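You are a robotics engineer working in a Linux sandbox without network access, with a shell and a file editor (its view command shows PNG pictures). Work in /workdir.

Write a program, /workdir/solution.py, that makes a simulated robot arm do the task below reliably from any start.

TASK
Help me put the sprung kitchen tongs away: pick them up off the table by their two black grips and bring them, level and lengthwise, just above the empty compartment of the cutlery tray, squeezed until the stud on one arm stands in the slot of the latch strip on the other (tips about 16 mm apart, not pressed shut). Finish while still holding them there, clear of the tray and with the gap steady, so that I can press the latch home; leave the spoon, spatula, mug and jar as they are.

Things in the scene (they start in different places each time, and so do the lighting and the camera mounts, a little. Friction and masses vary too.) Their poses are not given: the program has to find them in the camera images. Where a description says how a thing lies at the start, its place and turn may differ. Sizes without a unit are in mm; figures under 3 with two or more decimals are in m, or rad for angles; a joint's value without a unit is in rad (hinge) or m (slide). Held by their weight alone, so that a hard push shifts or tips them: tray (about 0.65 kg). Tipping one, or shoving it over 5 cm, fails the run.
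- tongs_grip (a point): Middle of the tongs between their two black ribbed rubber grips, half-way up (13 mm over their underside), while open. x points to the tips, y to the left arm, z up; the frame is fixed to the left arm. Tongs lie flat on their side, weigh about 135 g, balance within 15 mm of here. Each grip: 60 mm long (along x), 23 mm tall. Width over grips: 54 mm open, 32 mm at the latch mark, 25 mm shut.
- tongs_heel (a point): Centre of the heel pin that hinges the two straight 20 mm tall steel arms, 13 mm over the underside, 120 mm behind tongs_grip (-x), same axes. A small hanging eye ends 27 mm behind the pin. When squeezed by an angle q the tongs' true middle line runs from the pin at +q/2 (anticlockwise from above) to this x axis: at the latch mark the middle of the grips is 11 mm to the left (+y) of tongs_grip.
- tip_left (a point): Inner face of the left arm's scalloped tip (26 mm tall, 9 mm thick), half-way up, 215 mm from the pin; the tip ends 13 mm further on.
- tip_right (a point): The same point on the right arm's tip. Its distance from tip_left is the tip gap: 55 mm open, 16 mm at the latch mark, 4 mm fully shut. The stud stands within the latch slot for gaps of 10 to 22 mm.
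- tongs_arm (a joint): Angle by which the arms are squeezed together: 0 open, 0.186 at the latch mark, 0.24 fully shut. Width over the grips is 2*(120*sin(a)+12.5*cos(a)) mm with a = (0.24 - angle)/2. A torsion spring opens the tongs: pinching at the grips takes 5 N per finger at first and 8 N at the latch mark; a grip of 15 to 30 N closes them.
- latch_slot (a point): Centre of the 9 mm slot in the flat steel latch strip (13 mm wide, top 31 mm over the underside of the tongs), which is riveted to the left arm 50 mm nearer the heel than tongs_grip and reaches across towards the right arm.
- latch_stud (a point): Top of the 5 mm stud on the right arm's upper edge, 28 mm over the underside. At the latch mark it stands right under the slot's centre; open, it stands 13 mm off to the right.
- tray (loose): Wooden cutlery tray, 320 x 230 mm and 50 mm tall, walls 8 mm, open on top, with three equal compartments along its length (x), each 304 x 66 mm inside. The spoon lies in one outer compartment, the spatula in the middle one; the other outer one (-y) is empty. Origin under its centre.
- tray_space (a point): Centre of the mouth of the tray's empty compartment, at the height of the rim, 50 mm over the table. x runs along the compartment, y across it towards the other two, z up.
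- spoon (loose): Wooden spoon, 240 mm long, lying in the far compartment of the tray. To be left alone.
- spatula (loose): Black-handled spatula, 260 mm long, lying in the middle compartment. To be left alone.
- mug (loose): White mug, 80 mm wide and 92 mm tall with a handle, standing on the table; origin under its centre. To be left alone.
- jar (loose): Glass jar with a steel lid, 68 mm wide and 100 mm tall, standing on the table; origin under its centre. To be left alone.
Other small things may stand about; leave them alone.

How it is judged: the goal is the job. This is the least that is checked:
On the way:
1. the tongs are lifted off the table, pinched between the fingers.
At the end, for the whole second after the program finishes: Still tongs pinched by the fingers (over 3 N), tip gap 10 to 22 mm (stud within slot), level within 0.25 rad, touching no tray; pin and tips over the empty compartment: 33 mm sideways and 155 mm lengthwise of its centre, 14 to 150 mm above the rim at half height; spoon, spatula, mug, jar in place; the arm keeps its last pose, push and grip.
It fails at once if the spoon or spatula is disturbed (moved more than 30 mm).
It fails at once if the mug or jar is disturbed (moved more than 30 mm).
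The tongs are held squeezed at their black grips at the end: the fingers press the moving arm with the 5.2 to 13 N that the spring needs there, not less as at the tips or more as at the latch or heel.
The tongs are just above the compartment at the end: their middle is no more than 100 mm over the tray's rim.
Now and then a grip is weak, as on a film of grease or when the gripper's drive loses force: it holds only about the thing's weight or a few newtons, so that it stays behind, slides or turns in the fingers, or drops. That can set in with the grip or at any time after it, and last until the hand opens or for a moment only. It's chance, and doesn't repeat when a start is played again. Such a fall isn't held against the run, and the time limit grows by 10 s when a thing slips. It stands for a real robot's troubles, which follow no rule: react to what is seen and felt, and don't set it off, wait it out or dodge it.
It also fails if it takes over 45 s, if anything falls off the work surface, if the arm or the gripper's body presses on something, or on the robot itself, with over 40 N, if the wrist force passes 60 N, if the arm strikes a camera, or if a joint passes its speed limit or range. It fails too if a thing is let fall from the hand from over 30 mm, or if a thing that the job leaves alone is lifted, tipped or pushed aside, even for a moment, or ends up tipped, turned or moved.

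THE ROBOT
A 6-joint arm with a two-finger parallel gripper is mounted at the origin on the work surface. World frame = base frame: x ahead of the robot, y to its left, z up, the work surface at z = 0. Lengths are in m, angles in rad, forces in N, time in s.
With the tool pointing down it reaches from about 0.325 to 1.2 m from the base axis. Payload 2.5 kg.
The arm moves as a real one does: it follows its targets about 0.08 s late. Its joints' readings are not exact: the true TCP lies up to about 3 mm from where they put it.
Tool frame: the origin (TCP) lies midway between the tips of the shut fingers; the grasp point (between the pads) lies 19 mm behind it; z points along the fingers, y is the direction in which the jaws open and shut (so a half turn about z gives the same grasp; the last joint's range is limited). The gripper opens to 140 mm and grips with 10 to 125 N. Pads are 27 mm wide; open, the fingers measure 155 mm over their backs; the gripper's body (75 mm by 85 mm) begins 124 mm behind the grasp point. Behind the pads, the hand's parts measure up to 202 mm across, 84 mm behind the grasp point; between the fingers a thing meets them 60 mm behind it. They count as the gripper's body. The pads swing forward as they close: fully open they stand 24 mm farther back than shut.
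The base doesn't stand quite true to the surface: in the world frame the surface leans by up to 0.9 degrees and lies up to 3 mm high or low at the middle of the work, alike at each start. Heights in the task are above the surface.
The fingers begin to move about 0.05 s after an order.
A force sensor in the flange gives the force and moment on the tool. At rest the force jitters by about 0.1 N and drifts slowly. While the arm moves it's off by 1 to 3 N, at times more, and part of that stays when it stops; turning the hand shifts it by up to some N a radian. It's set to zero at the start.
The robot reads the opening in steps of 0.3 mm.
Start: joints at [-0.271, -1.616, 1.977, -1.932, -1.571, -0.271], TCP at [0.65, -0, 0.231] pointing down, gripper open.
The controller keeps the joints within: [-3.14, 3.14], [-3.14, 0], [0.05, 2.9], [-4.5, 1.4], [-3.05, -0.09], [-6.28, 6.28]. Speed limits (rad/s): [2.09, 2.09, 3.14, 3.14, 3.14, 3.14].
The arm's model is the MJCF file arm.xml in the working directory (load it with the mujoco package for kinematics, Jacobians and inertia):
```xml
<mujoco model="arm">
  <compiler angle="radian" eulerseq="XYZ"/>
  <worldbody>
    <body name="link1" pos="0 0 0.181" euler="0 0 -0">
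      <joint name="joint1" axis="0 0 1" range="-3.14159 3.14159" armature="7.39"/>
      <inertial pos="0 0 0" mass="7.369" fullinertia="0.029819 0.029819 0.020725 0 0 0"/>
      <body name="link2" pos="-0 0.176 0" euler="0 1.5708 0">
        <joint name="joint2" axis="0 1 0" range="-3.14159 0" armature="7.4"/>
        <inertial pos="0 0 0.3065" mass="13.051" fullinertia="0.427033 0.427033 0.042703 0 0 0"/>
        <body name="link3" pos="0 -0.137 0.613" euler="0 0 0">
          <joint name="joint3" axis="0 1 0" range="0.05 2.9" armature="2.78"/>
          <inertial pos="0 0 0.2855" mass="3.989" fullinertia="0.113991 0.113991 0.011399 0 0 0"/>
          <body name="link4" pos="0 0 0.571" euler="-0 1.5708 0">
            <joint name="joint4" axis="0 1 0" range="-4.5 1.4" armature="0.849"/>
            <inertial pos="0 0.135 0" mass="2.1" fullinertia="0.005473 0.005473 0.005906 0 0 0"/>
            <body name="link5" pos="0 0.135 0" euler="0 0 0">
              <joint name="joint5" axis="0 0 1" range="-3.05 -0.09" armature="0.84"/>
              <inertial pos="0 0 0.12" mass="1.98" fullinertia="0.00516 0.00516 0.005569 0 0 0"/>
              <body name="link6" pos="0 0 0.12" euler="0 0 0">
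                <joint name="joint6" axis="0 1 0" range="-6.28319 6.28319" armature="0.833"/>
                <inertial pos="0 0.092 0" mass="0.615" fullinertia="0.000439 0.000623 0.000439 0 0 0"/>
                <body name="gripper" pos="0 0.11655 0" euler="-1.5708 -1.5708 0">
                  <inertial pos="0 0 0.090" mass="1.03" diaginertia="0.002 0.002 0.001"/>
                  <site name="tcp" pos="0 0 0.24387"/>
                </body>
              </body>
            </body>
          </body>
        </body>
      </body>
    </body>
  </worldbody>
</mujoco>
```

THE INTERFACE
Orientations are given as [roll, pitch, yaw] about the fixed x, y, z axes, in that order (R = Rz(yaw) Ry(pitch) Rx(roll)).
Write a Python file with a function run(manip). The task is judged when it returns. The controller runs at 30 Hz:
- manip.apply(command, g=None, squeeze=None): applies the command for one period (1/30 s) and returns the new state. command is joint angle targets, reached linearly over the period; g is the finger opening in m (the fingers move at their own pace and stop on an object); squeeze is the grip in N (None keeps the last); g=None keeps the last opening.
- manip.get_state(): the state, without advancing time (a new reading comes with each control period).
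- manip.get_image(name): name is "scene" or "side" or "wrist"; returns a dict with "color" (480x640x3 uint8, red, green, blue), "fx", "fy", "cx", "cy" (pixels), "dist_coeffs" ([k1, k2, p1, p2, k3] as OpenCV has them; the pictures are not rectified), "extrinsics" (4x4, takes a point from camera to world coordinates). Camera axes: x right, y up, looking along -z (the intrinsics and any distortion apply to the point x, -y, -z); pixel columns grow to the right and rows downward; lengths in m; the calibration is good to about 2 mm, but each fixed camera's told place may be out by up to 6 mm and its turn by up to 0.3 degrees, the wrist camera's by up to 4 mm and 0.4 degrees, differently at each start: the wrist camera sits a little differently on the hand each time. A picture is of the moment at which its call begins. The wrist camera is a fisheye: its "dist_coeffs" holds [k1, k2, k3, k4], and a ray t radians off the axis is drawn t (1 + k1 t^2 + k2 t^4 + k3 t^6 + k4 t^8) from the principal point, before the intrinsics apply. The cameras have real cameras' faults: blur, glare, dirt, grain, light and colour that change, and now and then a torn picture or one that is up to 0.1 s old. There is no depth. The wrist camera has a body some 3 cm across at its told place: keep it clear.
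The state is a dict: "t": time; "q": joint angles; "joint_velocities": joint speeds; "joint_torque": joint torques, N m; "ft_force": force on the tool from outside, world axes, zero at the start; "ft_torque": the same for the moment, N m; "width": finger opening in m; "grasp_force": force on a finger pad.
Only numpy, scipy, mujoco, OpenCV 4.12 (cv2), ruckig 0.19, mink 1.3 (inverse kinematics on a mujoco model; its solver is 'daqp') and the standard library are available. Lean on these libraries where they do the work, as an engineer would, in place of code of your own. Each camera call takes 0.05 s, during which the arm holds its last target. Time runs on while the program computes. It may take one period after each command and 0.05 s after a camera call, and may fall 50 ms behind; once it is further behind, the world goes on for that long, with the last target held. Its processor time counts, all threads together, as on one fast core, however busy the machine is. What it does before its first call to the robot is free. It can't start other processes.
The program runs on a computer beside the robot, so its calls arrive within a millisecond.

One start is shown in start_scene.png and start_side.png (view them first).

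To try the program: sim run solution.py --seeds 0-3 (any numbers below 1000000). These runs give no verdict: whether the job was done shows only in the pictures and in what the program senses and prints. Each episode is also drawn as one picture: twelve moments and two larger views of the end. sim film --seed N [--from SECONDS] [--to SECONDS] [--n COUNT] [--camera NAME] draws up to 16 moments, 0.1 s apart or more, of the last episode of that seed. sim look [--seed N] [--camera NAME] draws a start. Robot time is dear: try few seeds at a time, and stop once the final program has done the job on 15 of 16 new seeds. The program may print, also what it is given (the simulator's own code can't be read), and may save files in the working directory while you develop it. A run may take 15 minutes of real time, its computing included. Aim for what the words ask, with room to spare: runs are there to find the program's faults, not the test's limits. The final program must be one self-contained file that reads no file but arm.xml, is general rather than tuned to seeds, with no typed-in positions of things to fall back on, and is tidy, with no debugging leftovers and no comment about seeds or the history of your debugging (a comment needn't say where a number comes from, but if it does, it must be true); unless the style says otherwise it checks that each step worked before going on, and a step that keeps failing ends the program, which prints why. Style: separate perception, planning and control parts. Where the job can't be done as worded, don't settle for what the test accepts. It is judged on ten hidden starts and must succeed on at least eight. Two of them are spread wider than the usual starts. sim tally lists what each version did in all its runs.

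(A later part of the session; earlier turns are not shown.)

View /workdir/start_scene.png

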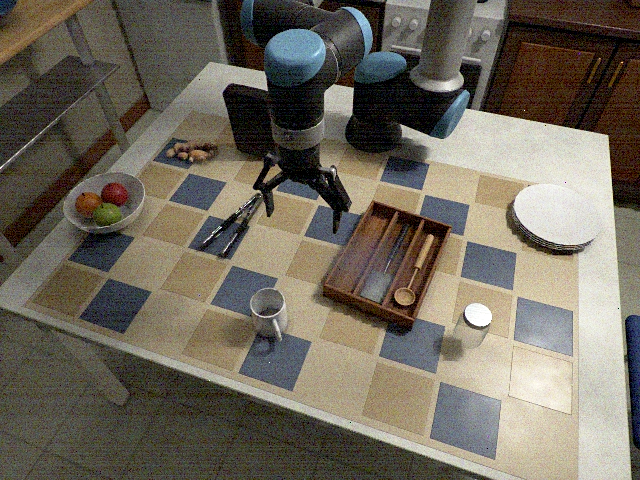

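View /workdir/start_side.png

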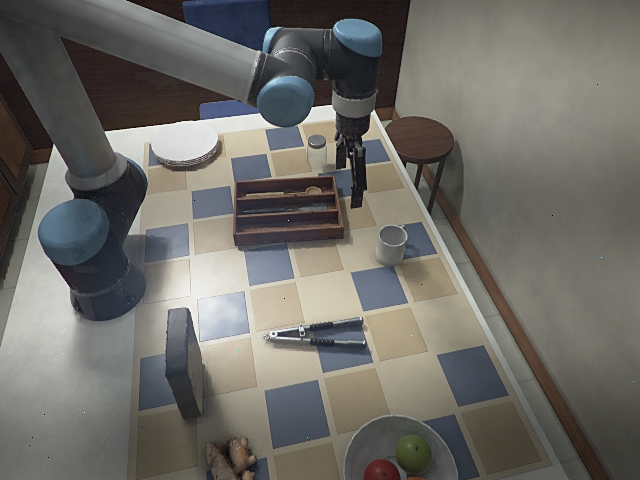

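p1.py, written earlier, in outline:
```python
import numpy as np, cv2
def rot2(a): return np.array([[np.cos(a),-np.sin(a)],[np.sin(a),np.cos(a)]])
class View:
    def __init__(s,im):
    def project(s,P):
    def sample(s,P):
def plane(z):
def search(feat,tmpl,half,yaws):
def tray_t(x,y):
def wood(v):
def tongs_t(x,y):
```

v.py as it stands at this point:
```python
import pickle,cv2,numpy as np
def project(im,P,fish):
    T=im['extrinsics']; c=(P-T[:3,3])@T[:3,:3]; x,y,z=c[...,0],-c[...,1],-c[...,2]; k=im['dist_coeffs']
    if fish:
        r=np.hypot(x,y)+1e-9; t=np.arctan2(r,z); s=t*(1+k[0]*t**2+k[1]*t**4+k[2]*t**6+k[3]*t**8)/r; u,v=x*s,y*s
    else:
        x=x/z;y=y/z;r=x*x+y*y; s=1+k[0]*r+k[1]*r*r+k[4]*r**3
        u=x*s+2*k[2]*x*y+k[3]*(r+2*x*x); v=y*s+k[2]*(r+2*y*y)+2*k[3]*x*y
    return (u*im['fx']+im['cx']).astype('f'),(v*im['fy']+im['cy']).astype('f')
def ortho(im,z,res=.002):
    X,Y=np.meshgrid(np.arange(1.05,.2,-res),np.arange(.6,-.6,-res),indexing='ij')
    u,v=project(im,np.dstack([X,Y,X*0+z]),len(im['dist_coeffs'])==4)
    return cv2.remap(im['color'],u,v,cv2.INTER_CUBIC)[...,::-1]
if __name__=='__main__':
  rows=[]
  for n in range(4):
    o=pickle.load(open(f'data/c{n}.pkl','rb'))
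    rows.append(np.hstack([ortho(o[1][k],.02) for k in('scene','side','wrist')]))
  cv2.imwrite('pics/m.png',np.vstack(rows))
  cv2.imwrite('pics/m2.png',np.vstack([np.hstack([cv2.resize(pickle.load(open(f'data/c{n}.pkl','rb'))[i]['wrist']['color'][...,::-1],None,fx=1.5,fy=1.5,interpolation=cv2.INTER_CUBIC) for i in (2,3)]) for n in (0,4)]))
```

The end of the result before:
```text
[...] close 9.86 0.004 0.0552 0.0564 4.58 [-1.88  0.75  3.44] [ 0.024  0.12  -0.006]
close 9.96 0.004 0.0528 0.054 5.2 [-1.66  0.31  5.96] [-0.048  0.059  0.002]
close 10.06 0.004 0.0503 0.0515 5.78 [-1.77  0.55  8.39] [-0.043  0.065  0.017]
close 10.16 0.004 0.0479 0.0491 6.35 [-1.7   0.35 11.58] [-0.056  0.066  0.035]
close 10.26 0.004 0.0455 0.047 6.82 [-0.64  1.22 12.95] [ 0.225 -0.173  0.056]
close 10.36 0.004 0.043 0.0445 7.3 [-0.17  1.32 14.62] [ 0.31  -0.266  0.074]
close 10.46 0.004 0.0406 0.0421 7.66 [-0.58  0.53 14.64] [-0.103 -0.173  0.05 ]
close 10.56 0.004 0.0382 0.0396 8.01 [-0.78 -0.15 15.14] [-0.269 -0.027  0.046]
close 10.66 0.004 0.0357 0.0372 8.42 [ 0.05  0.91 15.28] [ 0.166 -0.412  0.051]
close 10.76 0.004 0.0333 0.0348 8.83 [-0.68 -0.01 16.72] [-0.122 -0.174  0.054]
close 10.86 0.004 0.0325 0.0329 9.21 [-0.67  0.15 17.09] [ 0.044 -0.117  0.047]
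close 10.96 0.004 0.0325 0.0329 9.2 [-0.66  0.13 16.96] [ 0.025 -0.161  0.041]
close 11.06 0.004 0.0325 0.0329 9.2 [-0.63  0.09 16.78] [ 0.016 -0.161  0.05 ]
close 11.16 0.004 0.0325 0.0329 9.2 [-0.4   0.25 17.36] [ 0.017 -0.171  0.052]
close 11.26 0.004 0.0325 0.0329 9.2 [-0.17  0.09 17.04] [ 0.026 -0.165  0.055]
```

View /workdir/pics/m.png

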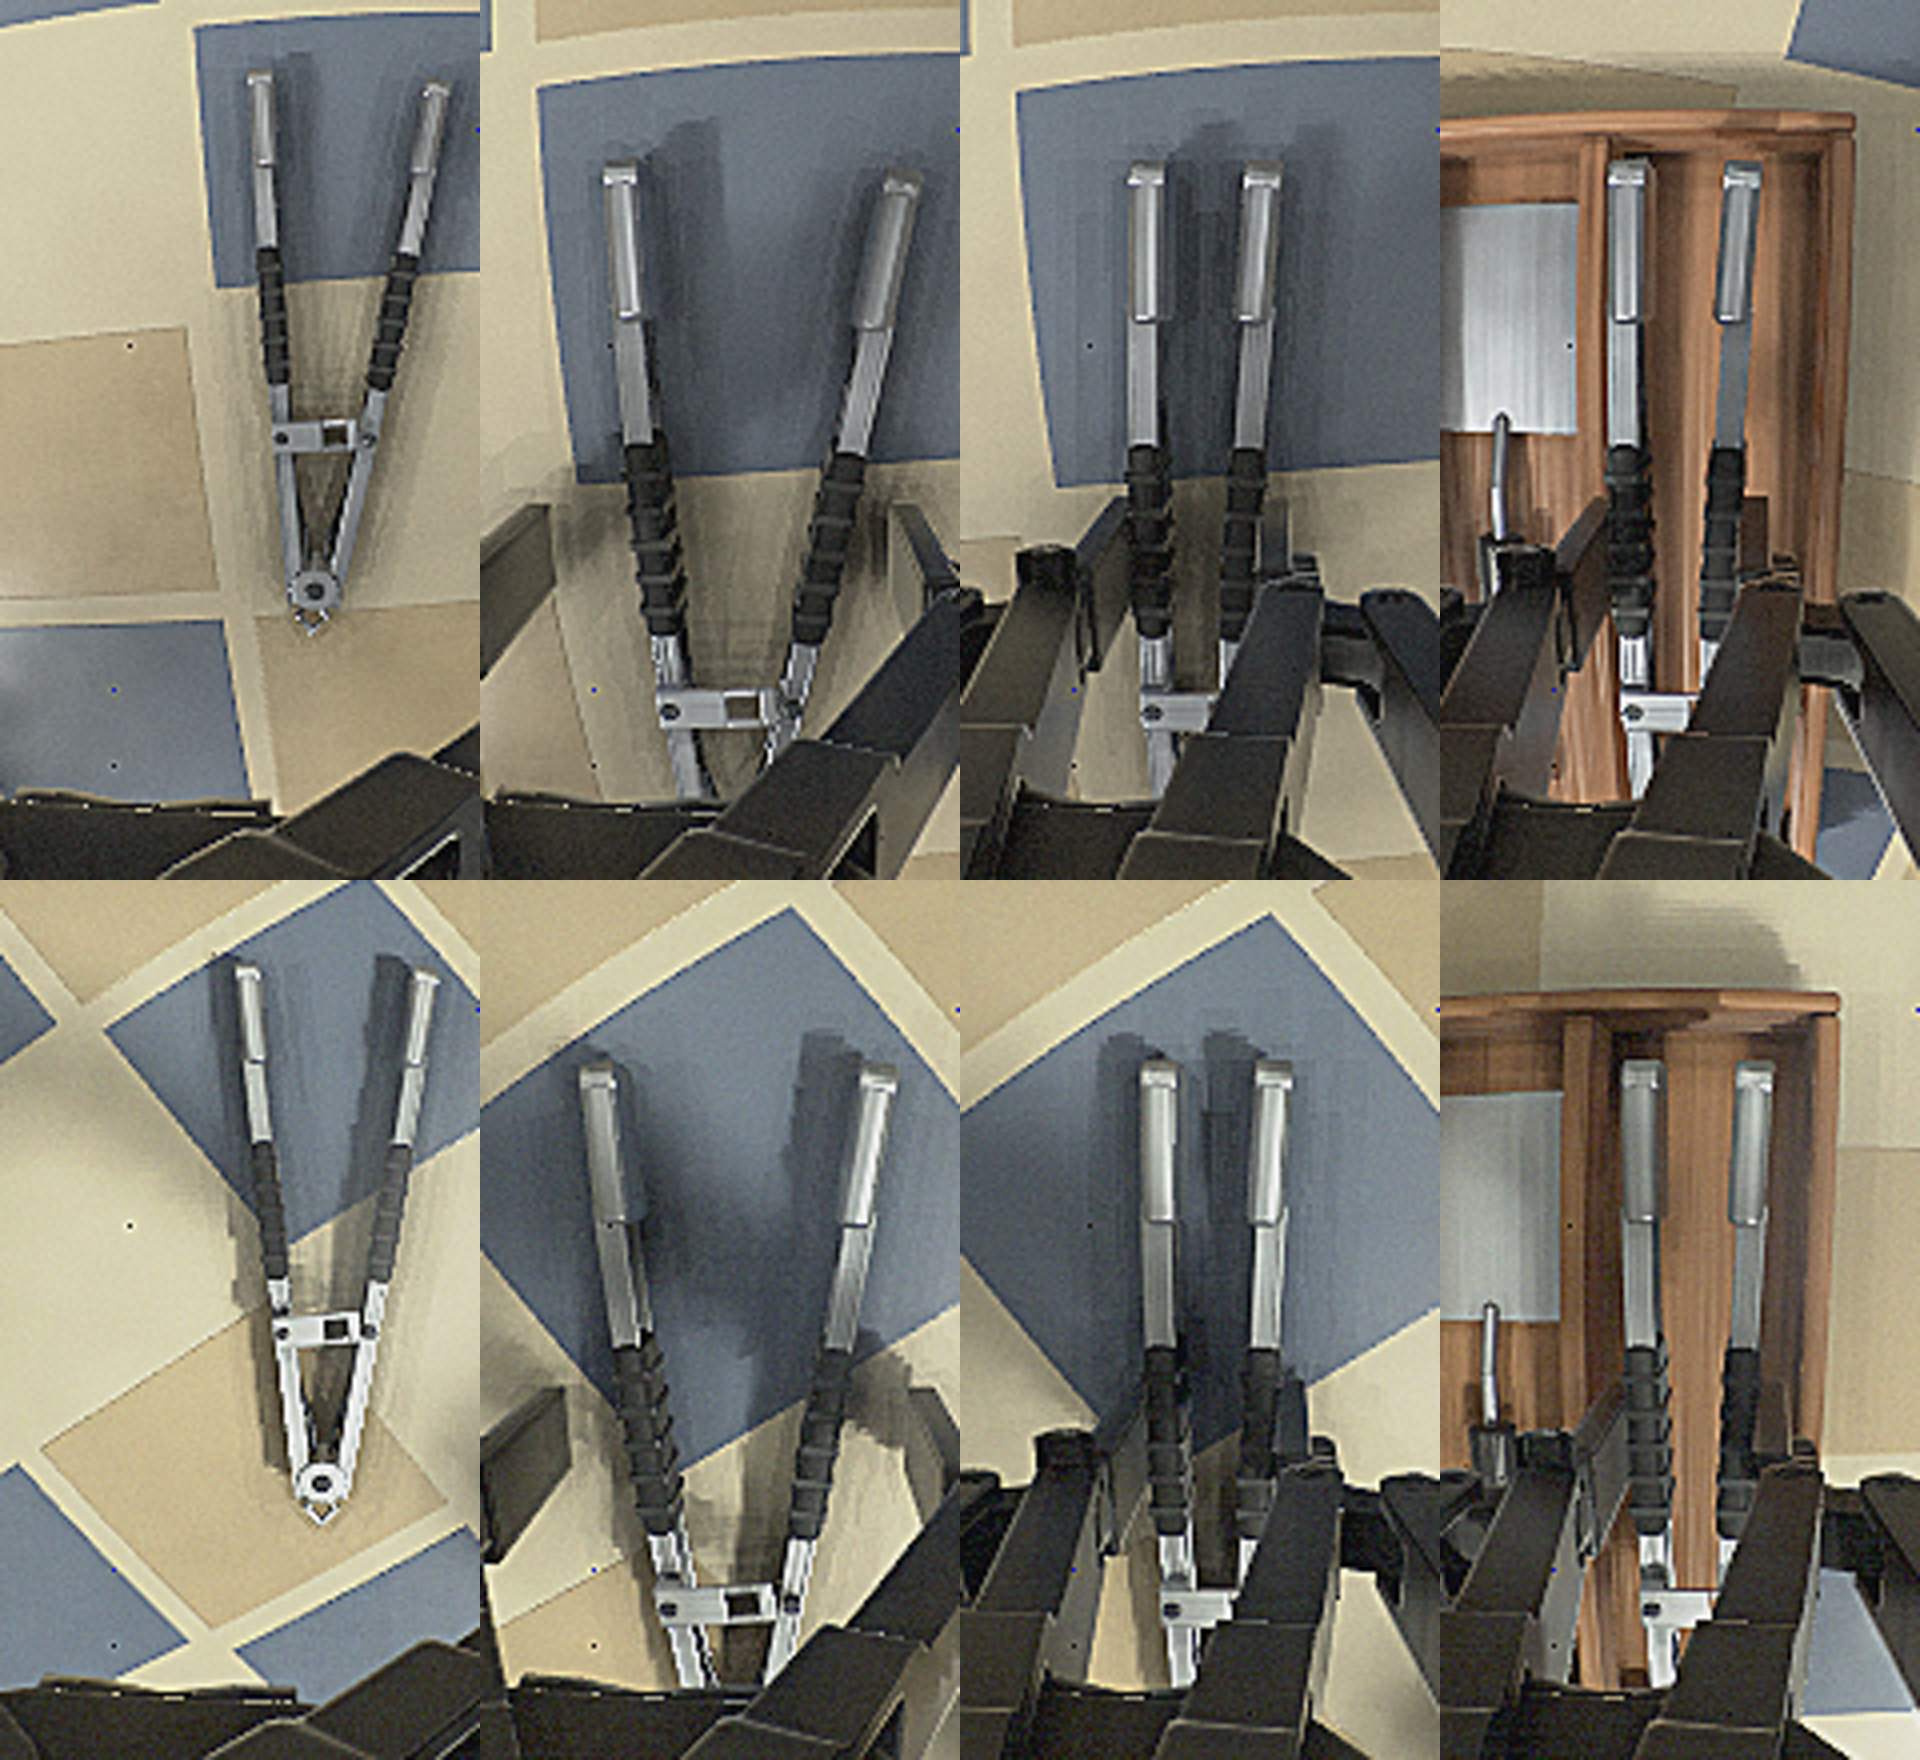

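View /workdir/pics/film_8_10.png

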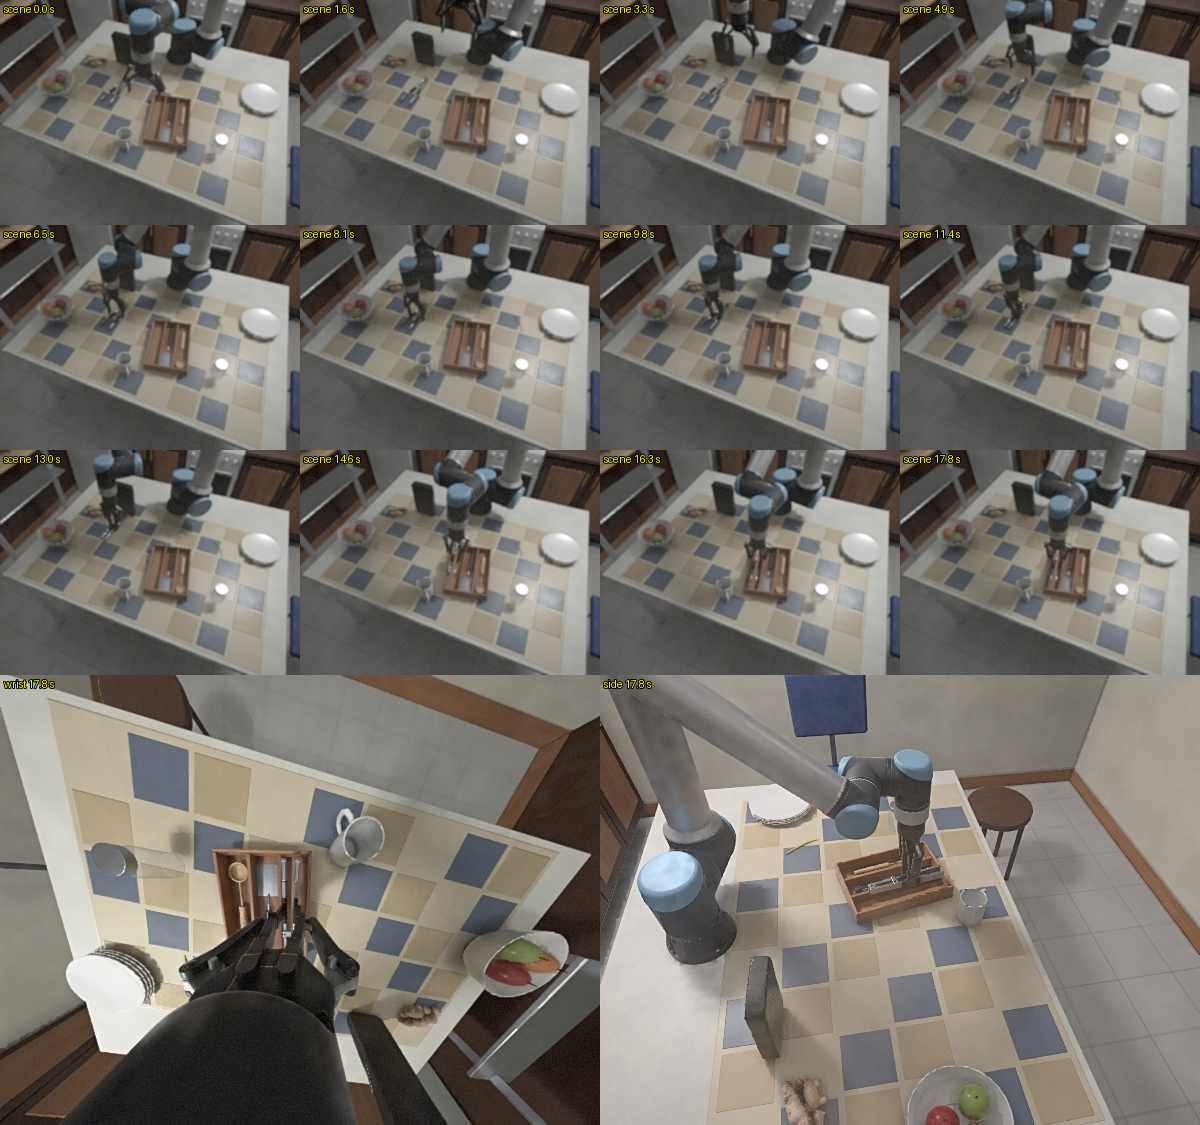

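```bash
cd /workdir; cat > v3.py <<'E'
import pickle,cv2,numpy as np
from p1 import *
rows=[]
for f in('e6','e7'):
    o=pickle.load(open(f'data/{f}.pkl','rb')); r=[]
    for k in('lift','end'):
      for c in('scene','side'):
        u,v=View(o[k][c][0]).project(o[k]['p'][:3]); u=int(u);v=int(v)
        im=np.median([i['color'] for i in o[k][c]],0).astype('u1')[v-60:v+60,u-80:u+80,::-1]
        r.append(cv2.resize(im,None,fx=3,fy=3,interpolation=cv2.INTER_CUBIC))
    rows.append(np.hstack(r))
r=[]
for f in('e6','e7'):
    o=pickle.load(open(f'data/{f}.pkl','rb'))
    im=dict(o['hover']['wrist'][0]); im['color']=np.median([i['color'] for i in o['hover']['wrist']],0).astype('u1'); v=View(im); b=o['tongs']
    X,Y=np.meshgrid(np.arange(-.16,.128,.0003),np.arange(.06,-.06,-.0003)); P=np.dstack([X,Y])@rot2(b[2]).T+b[:2]
    r.append(cv2.remap(v.color,*v.project(np.dstack([P,X*0+.026])),cv2.INTER_CUBIC)[:,:960,::-1])
rows.append(np.hstack(r))
cv2.imwrite('pics/m.png',np.vstack(rows))
E
python v3.py
```

View /workdir/pics/m.png

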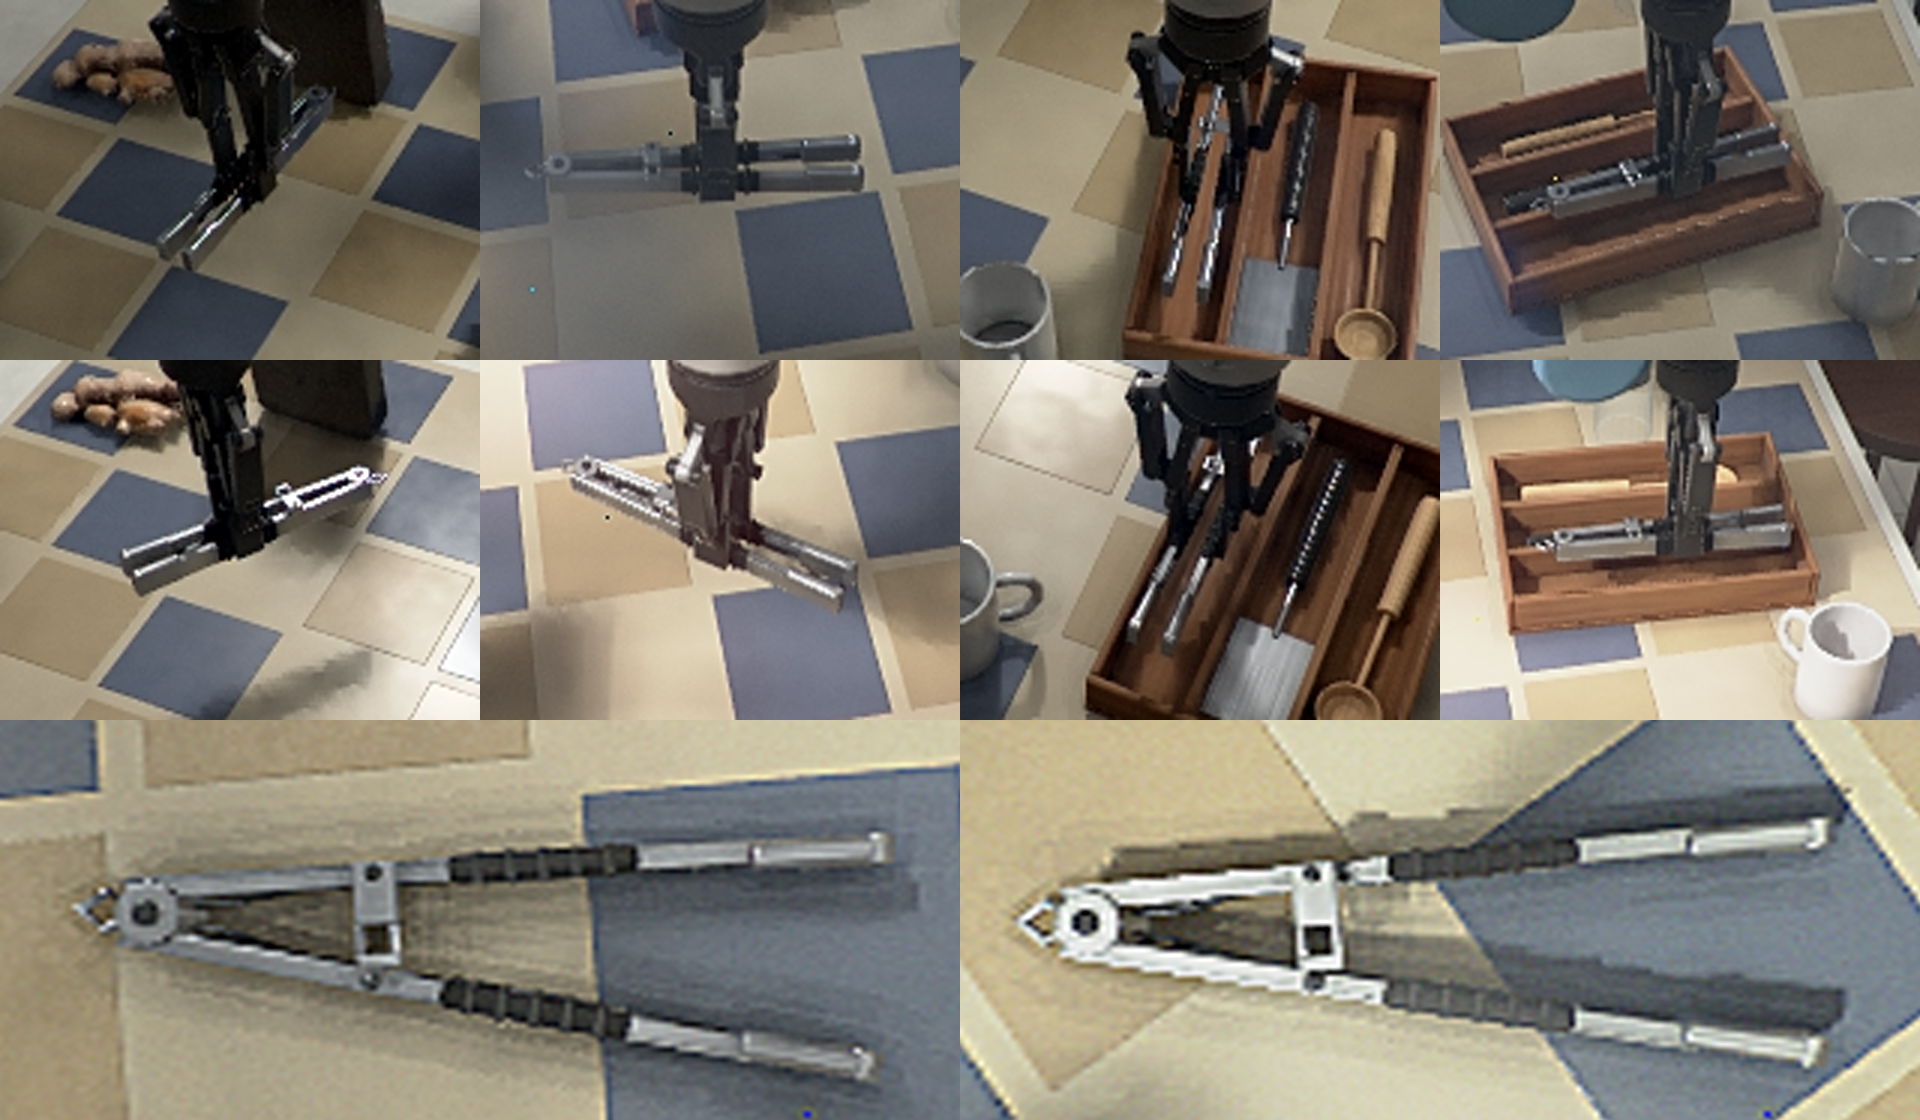

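```bash
cd /workdir; cat > solution.py <<'E'
"""Pick up sprung tongs by their grips and hold them, squeezed to the latch mark, just above
the empty compartment of a cutlery tray.

Perception finds the tray and the tongs, planning turns their poses into hand poses, control
moves the arm and the fingers, and the job at the end of the file runs and checks the steps.

Units are m, rad, N and s. A pose is [x, y, z, yaw, pitch]. A hand pose is that of the TCP, with
the fingers pointing down at zero pitch. The tongs' pose is that of the middle of their grips,
x towards the tips; a sixth number gives the angle between each arm and their middle line.
"""
from dataclasses import dataclass
from pathlib import Path

import cv2
import mink
import mujoco
import numpy as np
from ruckig import InputParameter, OutputParameter, Result, Ruckig
from scipy.optimize import differential_evolution
from scipy.spatial.transform import Rotation

cv2.setNumThreads(1)

# The tongs, lengths from the heel pin.
PIN_TO_GRIP, PIN_TO_GAP, PIN_TO_END, PIN_TO_EYE = 0.120, 0.215, 0.228, -0.027
HALF_HEIGHT = 0.013
OPEN_ANGLE, LATCH_ANGLE = 0.120, 0.027
LATCH_GAP = 0.016

# The tray.
TRAY_HALF = np.array([0.160, 0.115])
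RIM_HEIGHT = 0.050
COMPARTMENT_PITCH = 0.074


class StepFailed(Exception):
    """A step did not work; the job may try again."""


class GripFailed(StepFailed):
    """The tongs are not, or no longer, held as they should be."""


def rotation(pose):
    """Rotation matrix of a pose, or of each of a stack of poses."""
    return Rotation.from_euler("ZY", np.asarray(pose)[..., 3:5]).as_matrix()


def shifted(pose, offset):
    """The pose moved by an offset given in its own axes."""
    return np.r_[pose[:3] + rotation(pose) @ offset, pose[3:5]]


def offset_in(frame, pose):
    """Position of a pose in the axes of another."""
    return (pose[:3] - frame[:3]) @ rotation(frame)


def wrap(angle, period=2 * np.pi):
    return (angle + period / 2) % period - period / 2


def tip_gap(angle):
    return 2 * (PIN_TO_GAP * np.sin(angle) + 0.002 * np.cos(angle))


# ------------------------------------------------------------------------------------ perception

CELL = 0.004
TABLE_GRID = np.stack(np.meshgrid(np.arange(0.15, 1.1, CELL), np.arange(-0.7, 0.7, CELL),
                                  indexing="ij"), -1)


class View:
    """A calibrated picture, as log colour so that contrast does not depend on the light."""

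    def __init__(self, frames):
        last = frames[-1]
        self.matrix = np.array([[last["fx"], 0, last["cx"]], [0, last["fy"], last["cy"]], [0, 0, 1]])
        self.distortion = np.asarray(last["dist_coeffs"], float)
        self.fisheye = len(self.distortion) == 4
        extrinsics = np.asarray(last["extrinsics"])
        self.position = extrinsics[:3, 3]
        self.axes = extrinsics[:3, :3] * [1, -1, -1]
        a, b, c = (frame["color"] for frame in frames)
        color = np.maximum(np.minimum(a, b), np.minimum(np.maximum(a, b), c))  # median of three
        if not self.fisheye:
            color = cv2.undistort(color, self.matrix, self.distortion)
        self.image = np.log(color.astype(np.float32) + 12)

    @classmethod
    def take(cls, manip, camera):
        return cls([manip.get_image(camera) for _ in range(3)])

    def blurred(self, sigma):
        return cv2.GaussianBlur(self.image, (0, 0), sigma)

    def sample(self, points, image=None):
        """Values of the picture, or of a filtered copy of it, where world points appear."""
        local = (points.reshape(-1, 3) - self.position) @ self.axes
        rays = local[:, :2] / np.maximum(local[:, 2:], 1e-3)
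        if self.fisheye:
            pixels = cv2.fisheye.distortPoints(rays[None], self.matrix, self.distortion)
        else:
            pixels = rays * self.matrix.diagonal()[:2] + self.matrix[:2, 2]
        pixels = pixels.astype(np.float32).reshape(len(points), -1, 2)
        values = cv2.remap(self.image if image is None else image, pixels, None,
                           cv2.INTER_LINEAR, borderMode=cv2.BORDER_REPLICATE)
        return values.reshape(*points.shape[:-1], -1)

    def from_above(self, height):
        """The picture laid onto a level plane, on TABLE_GRID."""
        return self.sample(np.dstack([TABLE_GRID, np.full(TABLE_GRID.shape[:2], height)]))


def match_template(feature, template, radius, yaws):
    """Best (score, x, y, yaw) of a template(x, y) on a map over TABLE_GRID."""
    ticks = np.arange(-int(radius / CELL), int(radius / CELL) + 1) * CELL
    x, y = np.meshgrid(ticks, ticks, indexing="ij")
    matches = []
    for yaw in yaws:
        kernel = template(x * np.cos(yaw) + y * np.sin(yaw), y * np.cos(yaw) - x * np.sin(yaw))
        response = cv2.filter2D(feature, -1, kernel.astype(np.float32))
        cell = np.unravel_index(response.argmax(), response.shape)
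        matches.append((response[cell], *TABLE_GRID[cell], yaw))
    return max(matches)


def maximise(score, guess, span, generations):
    """Best (parameters, score) within guess +- span; score takes a stack of parameters."""
    guess, span = np.asarray(guess, float), np.asarray(span, float)
    free = span > 0

    def expand(steps):
        parameters = np.tile(guess, (len(steps), 1))
        parameters[:, free] += steps * span[free]
        return parameters

    best = differential_evolution(
        lambda steps: -score(expand(steps.T)), [(-1, 1)] * free.sum(), x0=np.zeros(free.sum()),
        popsize=14, maxiter=generations, mutation=(0.4, 0.8), recombination=0.9, tol=0,
        seed=0, polish=False, vectorized=True, updating="deferred")
    return expand(best.x[None])[0], -best.fun


def to_world(poses, points):
    """Points (n or 1, ..., 3) carried along by each of n poses."""
    flat = points.reshape(len(points), -1, 3) @ rotation(poses).transpose(0, 2, 1)
    return (flat + poses[:, None, :3]).reshape(len(poses), *points.shape[1:])


def redness(image):
    return image[..., 0] - image[..., 1]


def tray_template(x, y):
    distance = np.maximum(abs(x) - TRAY_HALF[0], abs(y) - TRAY_HALF[1])
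    inside = (distance < 0) & (distance > -0.04)
    outside = (distance > 0.005) & (distance < 0.04)
    return inside / inside.sum() - outside / outside.sum()


def fit_tray(view, guess):
    """Refine the tray's pose on its outline, where the reddish wood ends."""
    camera = offset_in(guess, view.position)
    points = []
    for axis in (0, 1):
        for side in (-1, 1):
            wall = np.zeros((24, 3))
            wall[:, axis] = side * TRAY_HALF[axis]
            wall[:, 1 - axis] = np.linspace(-0.9, 0.9, 24) * TRAY_HALF[1 - axis]
            wall[:, 2] = 0 if side * camera[axis] > TRAY_HALF[axis] else RIM_HEIGHT
            step = 0.004 * side * np.eye(3)[axis]
            points.append([wall - step, wall + step])
    points = np.array([points])
    image = redness(view.blurred(1.0))

    def score(poses):
        red = view.sample(to_world(poses, points), image)[..., 0]
        return np.tanh((red[:, :, 0] - red[:, :, 1]) / 0.2).mean((1, 2))

    return maximise(score, guess, [0.02, 0.02, 0, 0.1, 0], 20)[0]


def spoon_evidence(view, tray, side):
    """How much something pale stands out along the middle of one outer compartment."""
    x, y = np.meshgrid(np.linspace(-0.12, 0.12, 60), np.linspace(-0.022, 0.022, 15), indexing="ij")
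    floor = np.dstack([x, y + side * COMPARTMENT_PITCH, np.full(x.shape, 0.015)])
    color = view.sample(to_world(tray[None], floor[None])[0], view.blurred(0.7))
    pale = color[..., 1] - 2 * redness(color)
    return np.percentile(pale, 90) - np.percentile(pale, 30)


def find_tray(views):
    """Pose of the tray, turned so that its empty compartment is on the -y side."""
    maps = [cv2.GaussianBlur(redness(view.from_above(0.035)), (0, 0), 1) for view in views.values()]
    wood = np.median([np.clip((red - np.median(red)) / 0.2, 0, 1) for red in maps], 0)
    score, x, y, yaw = match_template(wood, tray_template, 0.26, np.arange(-np.pi / 2, np.pi / 2, 0.08))
    if score < 0.3:
        raise StepFailed("the tray is not to be seen")
    tray = np.median([fit_tray(view, np.array([x, y, 0, yaw, 0])) for view in views.values()], 0)
    spoon_on_left = sum(spoon_evidence(views[name], tray, 1) - spoon_evidence(views[name], tray, -1)
                        for name in ("scene", "wrist"))
    if abs(spoon_on_left) < 0.1:
        raise StepFailed("cannot tell which compartment is empty")
    if spoon_on_left < 0:
        tray[3] = wrap(tray[3] + np.pi)
    return tray


def tongs_template(x, y):
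    x, y = x + PIN_TO_GRIP, abs(y)
    along = x * np.cos(OPEN_ANGLE) + y * np.sin(OPEN_ANGLE)
    across = abs(y * np.cos(OPEN_ANGLE) - x * np.sin(OPEN_ANGLE) - 0.007)
    arms = (across < 0.007) & (along > -0.01) & (along < PIN_TO_END)
    weight = arms * (1.0 + (abs(along - PIN_TO_GRIP) < 0.03))
    near = (across < 0.03) & (along > -0.05) & (along < 0.26)
    around = near & ((across > 0.011) | (along < -0.03) | (along > 0.235))
    return weight / weight.sum() - around / around.sum()


def thin_dark_things(view, height):
    disc = cv2.getStructuringElement(cv2.MORPH_ELLIPSE, (11, 11))
    return np.clip(cv2.morphologyEx(view.from_above(height).mean(2), cv2.MORPH_BLACKHAT, disc), 0, 0.8)


def find_tongs(views):
    """Rough pose of the open tongs lying on the table."""
    feature = np.median([thin_dark_things(view, 0.015) for view in views.values()], 0)
    score, x, y, yaw = match_template(feature, tongs_template, 0.18, np.arange(-np.pi, np.pi, 0.07))
    if score < 0.15:
        raise StepFailed("the tongs are not to be seen")
    return np.array([x, y, HALF_HEIGHT, yaw, 0, OPEN_ANGLE])


class TongsOutline:
    """Short pieces of the tongs' upper edges, to be fitted to a wrist picture.

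    On each arm s runs from the pin, t outwards and h up from the underside, in mm.
    """

    # s from, s to, inner t, outer t, h
    BARS = [(15, 38, 4.3, 11.7, 23), (38, 60, 4.3, 11.7, 23), (92, 112, 3.5, 12.5, 24),
            (112, 134, 3.5, 12.5, 24), (136, 148, 3.5, 12.5, 24), (153, 167, 4.3, 11.7, 23),
            (167, 181, 4.3, 11.7, 23), (186, 205, 2, 11, 26), (205, 224, 2, 11, 26)]
    # s, t from, t to, h, the way (along s) in which it gets brighter if that is known
    ENDS = [(90, 5.5, 10.5, 24, -1), (150, 5.5, 10.5, 24, 1), (228, 3.5, 9.5, 25, 0)]
    LATCH_SIDES = [(63.5, -4, 3, 31, 0), (76.5, -4, 3, 31, 0)]
    HIDDEN_BY_FINGERS = 135

    def __init__(self, in_hand):
        pieces = []
        for arm in (1, -1):
            for s0, s1, inner, outer, h in self.BARS:
                if not in_hand or s0 > self.HIDDEN_BY_FINGERS:
                    pieces += [(arm, (s0, t, h), (s1, t, h), (0, 1, 0), 0, 1) for t in (inner, outer)]
            for s, t0, t1, h, sign in self.ENDS + (self.LATCH_SIDES if arm == 1 else []):
                if not in_hand or arm == 1 or s > self.HIDDEN_BY_FINGERS:
                    pieces.append((arm, (s, t0, h), (s, t1, h), (1, 0, 0), sign, 2 if sign else 1))
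        self.arm, start, stop, self.normal, self.sign, weight = map(np.array, zip(*pieces))
        self.points = np.linspace(start, stop, 5, axis=1) / 1000
        self.weight = weight / weight.sum()

    def score(self, view, image, reach, tongs):
        """Mean contrast across the edges (0 to 1) for each of a stack of poses."""
        step = reach * self.normal[:, None]
        s, t, h = np.moveaxis([self.points - step, self.points + step], -1, 0)
        angle = tongs[:, 5, None, None, None]
        x = s * np.cos(angle) - t * np.sin(angle) - PIN_TO_GRIP
        y = (s * np.sin(angle) + t * np.cos(angle)) * self.arm[:, None]
        local = np.stack(np.broadcast_arrays(x, y, h - HALF_HEIGHT), -1)
        color = view.sample(to_world(tongs, local), image).mean(3)
        change = color[:, 1] - color[:, 0]
        contrast = np.where(self.sign, self.sign * change.mean(-1), np.sqrt((change ** 2).mean(-1)))
        return np.tanh(contrast / 0.8) @ self.weight

    def fit(self, view, guess, span):
        """Best (pose, contrast) within guess +- span, first on a blurred picture."""
        soft, sharp = view.blurred(1.3), view.blurred(0.6)
        rough, _ = maximise(lambda tongs: self.score(view, soft, 0.002, tongs), guess, span, 30)
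        near = np.minimum(span, [0.004, 0.004, 0.006, 0.025, 0.12, 0.012])
        return maximise(lambda tongs: self.score(view, sharp, 0.001, tongs), rough, near, 30)


LYING, HELD = TongsOutline(in_hand=False), TongsOutline(in_hand=True)


def measure_lying_tongs(view, rough):
    tongs, contrast = LYING.fit(view, rough, [0.025, 0.025, 0.008, 0.15, 0, 0])
    if contrast < 0.2:
        raise StepFailed("the tongs are not where they seemed to be")
    return tongs


@dataclass
class Hold:
    """How the tongs sit in the hand."""
    offset: np.ndarray
    yaw: float
    pitch: float
    gap: float
    contrast: float


def measure_hold(view, hand):
    guess = np.r_[shifted(hand, [0, 0, HALF_HEIGHT - FINGERTIP_CLEARANCE]), LATCH_ANGLE]
    tongs, contrast = HELD.fit(view, guess, [0.012, 0.012, 0.012, 0.05, 0.35, 0.02])
    return Hold(offset_in(hand, tongs), tongs[3] - hand[3], tongs[4], tip_gap(tongs[5]), contrast)


# -------------------------------------------------------------------------------------- planning

SURVEY_POSE = np.array([0.48, 0, 0.45, 0, 0])  # leaves all three cameras a clear view
TRAVEL_HEIGHT = 0.125                          # clears the mug and the jar
FINGERTIP_CLEARANCE = 0.003                    # over the table while gripping
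HEIGHT_OVER_RIM = 0.040                        # of the tongs' middle at the end
APPROACH_WIDTH = 0.082
LATCH_WIDTH = 0.032


def at_height(pose, z):
    return np.r_[pose[:2], z, pose[3:5]]


def pad_setback(width):
    """How far behind the TCP the fingertips are: they swing on a 0.1 m link."""
    return 0.1 * (1 - np.sqrt(1 - (width / 0.2 - 0.049) ** 2))


def inspection_pose(tongs):
    """Puts the wrist camera right above the grips."""
    return at_height(shifted(tongs, [-0.06, 0.02, 0]), TRAVEL_HEIGHT)


def presenting_pose(tray, hand_yaw, hold, table_height):
    """Hand pose that centres the tongs, lengthwise, just above the empty compartment."""
    tongs = shifted(tray, [0, -COMPARTMENT_PITCH, table_height + RIM_HEIGHT + HEIGHT_OVER_RIM])
    tongs[3] = wrap(tray[3] - hand_yaw, np.pi) + hand_yaw
    hand = shifted(tongs, [PIN_TO_GRIP - (PIN_TO_END + PIN_TO_EYE) / 2, 0, 0])
    hand[3] -= hold.yaw
    return shifted(hand, -hold.offset)


# --------------------------------------------------------------------------------------- control

PERIOD = 1 / 30
SQUEEZE = 25  # well over the spring's force, so that the ordered opening sets the gap


class Arm:
    """Smooth straight moves of the hand, guarded by the wrist and finger forces."""

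    SPEED = np.array([0.4, 0.4, 0.3, 1.2, 0.8])
    ACCELERATION = np.array([1.0, 1.0, 1.0, 3.0, 2.0])

    def __init__(self, manip):
        self.manip = manip
        self.state = manip.get_state()
        self.joints = mink.Configuration(MODEL, np.array(self.state["q"]))
        self.task = mink.FrameTask("tcp", "site", position_cost=1.0, orientation_cost=1.0)
        self.limits = [mink.ConfigurationLimit(MODEL)]
        tcp = self.joints.get_transform_frame_to_world("tcp", "site")
        self.pose = np.r_[tcp.translation(), tcp.rotation().compute_yaw_radians(), 0]
        self.velocity, self.acceleration = np.zeros(5), np.zeros(5)
        self.opening = self.state["width"]

    def step(self, pose):
        """Order one period's pose, along with the present finger opening."""
        self.pose = np.array(pose)
        turn = mink.SO3.from_rpy_radians(np.pi, pose[4], pose[3])
        self.task.set_target(mink.SE3.from_rotation_and_translation(turn, self.pose[:3]))
        for _ in range(2):
            change = mink.solve_ik(self.joints, [self.task], 1.0, "daqp", 1e-6, limits=self.limits)
            self.joints.integrate_inplace(change, 1.0)
        self.state = self.manip.apply(self.joints.q, g=self.opening, squeeze=SQUEEZE)

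    def wait(self, seconds, watch=None):
        """Hold still; returns the mean wrist force meanwhile."""
        forces = []
        for _ in range(round(seconds / PERIOD)):
            self.step(self.pose)
            forces.append(self.state["ft_force"])
            if watch:
                watch()
        return np.mean(forces, 0)

    def move(self, target, watch=None, climb=None, until=None):
        """Go to a pose. Returns False if until() ended the move early.

        An exception from watch() leaves the arm in motion; the next move takes it from there.
        """
        order, output, generator = InputParameter(5), OutputParameter(5), Ruckig(5, PERIOD)
        order.current_position, order.target_position = self.pose, target
        order.current_velocity, order.current_acceleration = self.velocity, self.acceleration
        order.max_velocity = np.r_[self.SPEED[:2], climb or self.SPEED[2], self.SPEED[3:]]
        order.max_acceleration, order.max_jerk = self.ACCELERATION, 7 * self.ACCELERATION
        while True:
            result = generator.update(order, output)
            output.pass_to_input(order)
            self.velocity, self.acceleration = output.new_velocity, output.new_acceleration
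            self.step(output.new_position)
            if until and until():
                self.velocity, self.acceleration = np.zeros(5), np.zeros(5)
                return False
            if watch:
                watch()
            if result != Result.Working:
                return True

    def lower_to_contact(self, z, speed, force):
        """Go down towards z; on contact, back off and return the height at which it was met."""
        rest = self.wait(0.1)

        def touched():
            return self.state["ft_force"][2] - rest[2] > force

        if self.move(at_height(self.pose, z), climb=speed, until=touched):
            return None
        contact = self.pose[2] + 0.1 * speed
        for _ in range(2):
            self.step(at_height(self.pose, contact + 0.001))
        return contact

    def set_opening(self, width, speed):
        """Move the fingers while keeping their tips at the same height."""
        start, setback = self.pose, pad_setback(self.opening)
        periods = int(abs(width - self.opening) / speed / PERIOD) + 1
        for self.opening in np.linspace(self.opening, width, periods + 1)[1:]:
            self.step(shifted(start, [0, 0, setback - pad_setback(self.opening)]))


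MODEL = mujoco.MjModel.from_xml_path(str(Path("arm.xml")))


# ------------------------------------------------------------------------------------------- job

class Job:
    ATTEMPTS = 4

    def __init__(self, manip):
        self.manip = manip
        self.arm = Arm(manip)
        self.tray = None
        self.table_height = None
        self.pick_pose = None
        self.grip_force = None

    def run(self):
        for _ in range(self.ATTEMPTS):
            try:
                self.reach(self.locate())
                self.present(self.grip())
                return
            except GripFailed as failure:
                print(f"{self.arm.state['t']:.1f} s: {failure}")
                self.put_back()
            except StepFailed as failure:
                print(f"{self.arm.state['t']:.1f} s: {failure}")
        print(f"Giving up after {self.ATTEMPTS} attempts.")

    def rise(self):
        if self.arm.pose[2] < TRAVEL_HEIGHT:
            self.arm.move(at_height(self.arm.pose, TRAVEL_HEIGHT))

    def locate(self):
        """Find the tray and the tongs from afar, then measure the tongs from close above."""
        self.rise()
        self.arm.opening = 0.14
        self.arm.move(SURVEY_POSE)
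        self.arm.wait(0.1)
        views = {name: View.take(self.manip, name) for name in ("scene", "side", "wrist")}
        self.tray = find_tray(views)
        rough = find_tongs(views)
        self.arm.move(inspection_pose(rough))
        self.arm.wait(0.3)
        return measure_lying_tongs(View.take(self.manip, "wrist"), rough)

    def reach(self, tongs):
        """Straddle the grips and feel for the table."""
        arm = self.arm
        arm.opening = APPROACH_WIDTH
        setback = pad_setback(APPROACH_WIDTH)
        arm.move(at_height(tongs, TRAVEL_HEIGHT - 0.01))
        arm.move(at_height(tongs, 0.04))
        if arm.lower_to_contact(0.012 - setback, 0.03, 8) is not None:
            raise StepFailed("a finger came down on something")
        contact = arm.lower_to_contact(-0.012 - setback, 0.006, 4)
        if contact is None:
            raise StepFailed("the table was not felt")
        self.table_height = contact + setback
        arm.move(at_height(tongs, contact + FINGERTIP_CLEARANCE))

    def grip(self):
        """Squeeze the tongs to the latch mark and lift them."""
        arm = self.arm
        arm.set_opening(0.060, 0.08)
        arm.set_opening(LATCH_WIDTH, 0.035)
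        arm.wait(0.2)
        self.pick_pose, self.grip_force = arm.pose, None
        self.watch_grip()
        hold = self.check_hold()
        arm.move(at_height(arm.pose, TRAVEL_HEIGHT), self.watch_grip)
        self.grip_force = arm.state["grasp_force"]
        arm.wait(0.1, self.watch_grip)
        self.check_hold(hold)
        return hold

    def present(self, hold):
        arm = self.arm
        goal = presenting_pose(self.tray, arm.pose[3], hold, self.table_height)
        arm.move(at_height(goal, TRAVEL_HEIGHT), self.watch_grip)
        arm.move(goal, self.watch_grip)
        arm.wait(0.2, self.watch_grip)
        now = self.check_hold(hold)
        arm.wait(0.2, self.watch_grip)
        print(f"Holding the tongs over the empty compartment: tip gap {1000 * now.gap:.1f} mm, "
              f"tilt {now.pitch:.2f} rad, grip {arm.state['grasp_force']:.1f} N.")

    def watch_grip(self):
        force, width = self.arm.state["grasp_force"], self.arm.state["width"]
        changed = self.grip_force is not None and abs(force - self.grip_force) > 1.5
        if changed or not 5.5 < force < 12.5 or abs(width - self.arm.opening) > 0.002:
            raise GripFailed(f"the grip is off: {force:.1f} N at {1000 * width:.1f} mm")

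    def check_hold(self, before=None):
        hold = measure_hold(View.take(self.manip, "wrist"), self.arm.pose)
        print(hold)
        return hold

    def put_back(self):
        """Set the tongs down where they were picked up, if they are still in the hand, and let go."""
        arm = self.arm
        arm.move(at_height(self.pick_pose, max(arm.pose[2], self.pick_pose[2] + 0.01)))
        if arm.state["grasp_force"] > 0.2:
            arm.move(at_height(self.pick_pose, min(arm.pose[2], 0.04)))
            arm.lower_to_contact(self.pick_pose[2] + 0.002, 0.03, 6)
        arm.set_opening(APPROACH_WIDTH, 0.08)
        arm.wait(0.15)


def run(manip):
    Job(manip).run()
E
cat > rec.py <<'E'

import pickle as _pk, os as _os, traceback as _tb
class _Rec:
    def __init__(s,m): s.m=m; s.log=[]; s.im=[]; s.job=None
    def get_state(s): return s.m.get_state()
    def apply(s,q,g=None,squeeze=None):
        st=s.m.apply(q,g=g,squeeze=squeeze); s.log.append((s.job.arm.pose.copy(),g,st)); return st
    def get_image(s,n):
        i=s.m.get_image(n); s.im.append((n,s.job.arm.state['t'],s.job.arm.pose.copy(),s.job.arm.opening,i)); return i
def run(manip):
    r=_Rec(manip); r.job=Job(r)
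    try: r.job.run()
    except Exception: print(_tb.format_exc())
    for n in('scene','side'):
        for _ in range(3): r.get_image(n)
    f=f'data/r{len(_os.listdir("data")):03d}.pkl'; print(f, 'table',r.job.table_height)
    _pk.dump(dict(log=r.log,im=r.im,tray=r.job.tray),open(f,'wb'))
E
cat > t1.py <<'E'
import pickle,time,numpy as np,cv2
from solution import *
import solution as S
np.set_printoptions(suppress=True,precision=4,linewidth=200)
for n in range(6):
    o=pickle.load(open(f'data/c{n}.pkl','rb')); V={k:View([o[1][k]]*3) for k in('scene','side','wrist')}
    t=time.time(); tr=find_tray(V); t1=time.time()-t
    print(tr,round(t1,2),[ (fit_tray(v,tr)-tr)[[0,1,3]] for v in V.values()],[(round(spoon_evidence(V[k],tr,1),2),round(spoon_evidence(V[k],tr,-1),2)) for k in('scene','wrist')])
for f in('e6','e7'):
    o=pickle.load(open(f'data/{f}.pkl','rb')); V={k:View(o['survey'][k]) for k in('scene','side','wrist')}
    r=find_tongs(V); t=time.time(); print(r,LYING.fit(View(o['hover']['wrist']),r,[0.025, 0.025, 0.008, 0.15, 0, 0]),time.time()-t)
    print(LYING.fit(View(o['hover']['wrist']),r,[0.025, 0.025, 0.008, 0.15, 0.2, 0.02]))
    for k in('closed','lift','end'):
        t=time.time(); print(measure_hold(View(o[k]['wrist']),np.r_[o[k]['p'],0]),time.time()-t)
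E
python t1.py
```

```text
[ 0.5736 -0.2563  0.     -0.2014  0.    ] 0.22 [array([0.0031, 0.0004, 0.0067]), array([-0.0009, -0.0035,  0.0001]), array([ 0.0001, -0.    , -0.0055])] [(np.float32(1.46), np.float32(0.35)), (np.float32(1.01), np.float32(0.29))]
[ 0.4754  0.2844  0.     -0.1063  0.    ] 0.21 [array([-0.0007, -0.0007,  0.0109]), array([0.0056, 0.0065, 0.0005]), array([ 0.0002, -0.    , -0.0012])] [(np.float32(0.66), np.float32(0.21)), (np.float32(0.46), np.float32(0.27))]
[0.6074 0.2936 0.     0.144  0.    ] 0.22 [array([-0.0001, -0.0017,  0.0009]), array([-0.0004,  0.0103,  0.0075]), array([ 0.0089, -0.0002, -0.006 ])] [(np.float32(1.63), np.float32(0.39)), (np.float32(0.77), np.float32(0.41))]
[ 0.6013  0.1172  0.     -0.0777  0.    ] 0.22 [array([0.0054, 0.0015, 0.0009]), array([-0.003 , -0.005 ,  0.0018]), array([-0.0001,  0.    , -0.0055])] [(np.float32(1.35), np.float32(0.58)), (np.float32(0.93), np.float32(0.26))]
[ 0.6253  0.1523  0.     -0.1838  0.    ] 0.23 [array([-0.0005,  0.    ,  0.0035]), array([ 0.    ,  0.0028, -0.0002]), array([ 0.0056, -0.0006, -0.0005])] [(np.float32(0.84), np.float32(0.09)), (np.float32(0.62), np.float32(0.1))]
[ 0.5343 -0.2908  0.      0.1758  0.    ] 0.21 [array([0.0002, 0.0041, 0.0028]), array([-0.0054,  0.0001, -0.002 ]), array([ 0.0021, -0.007 ,  0.0013])] [(np.float32(1.62), np.float32(0.37)), (np.float32(0.45), np.float32(0.15))]
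[ 0.494  -0.26    0.013  -0.1316  0.      0.12  ] (array([ 0.4926, -0.2654,  0.008 , -0.143 ,  0.    ,  0.12  ]), np.float64(0.5029528814117713)) 0.14817428588867188
(array([ 0.492 , -0.2653,  0.0041, -0.1449,  0.0538,  0.1238]), np.float64(0.5173717099553516))
Hold(offset=array([0.0004, 0.0013, 0.0012]), yaw=np.float64(-0.032533157532025764), pitch=np.float64(0.05351356108249334), gap=np.float64(0.019549014205680053), contrast=np.float64(0.5705344820801184)) 0.15110492706298828
Hold(offset=array([ 0.0053, -0.0006,  0.0124]), yaw=np.float64(-0.005200627910331865), pitch=np.float64(-0.15376618647054122), gap=np.float64(0.01556155652625818), contrast=np.float64(0.48665740958883624)) 0.14936327934265137
Hold(offset=array([0.0009, 0.0017, 0.0035]), yaw=np.float64(-0.04035673415977209), pitch=np.float64(0.012293919704411224), gap=np.float64(0.017814276280322047), contrast=np.float64(0.606351143633527)) 0.15019869804382324
[ 0.518  -0.248   0.013  -0.6216  0.      0.12  ] (array([ 0.5097, -0.2497,  0.0082, -0.6453,  0.    ,  0.12  ]), np.float64(0.4884713039936428)) 0.15594005584716797
(array([ 0.5093, -0.2495,  0.0055, -0.6475,  0.0697,  0.1237]), np.float64(0.5075472512133505))
Hold(offset=array([-0.0052, -0.0026,  0.0002]), yaw=np.float64(-0.013434127082983305), pitch=np.float64(0.04977552179183048), gap=np.float64(0.019143548120958722), contrast=np.float64(0.5987923456530252)) 0.156264066696167
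Hold(offset=array([-0.0047, -0.0035,  0.0024]), yaw=np.float64(-0.005697854901252519), pitch=np.float64(-0.03401624879475524), gap=np.float64(0.017670810518266727), contrast=np.float64(0.5188172891146227)) 0.1587364673614502
Hold(offset=array([ 0.0011, -0.0041,  0.0161]), yaw=np.float64(-0.023553215106301775), pitch=np.float64(-0.17069157285772948), gap=np.float64(0.014820463605268307), contrast=np.float64(0.5427837896821077)) 0.15802359580993652
```

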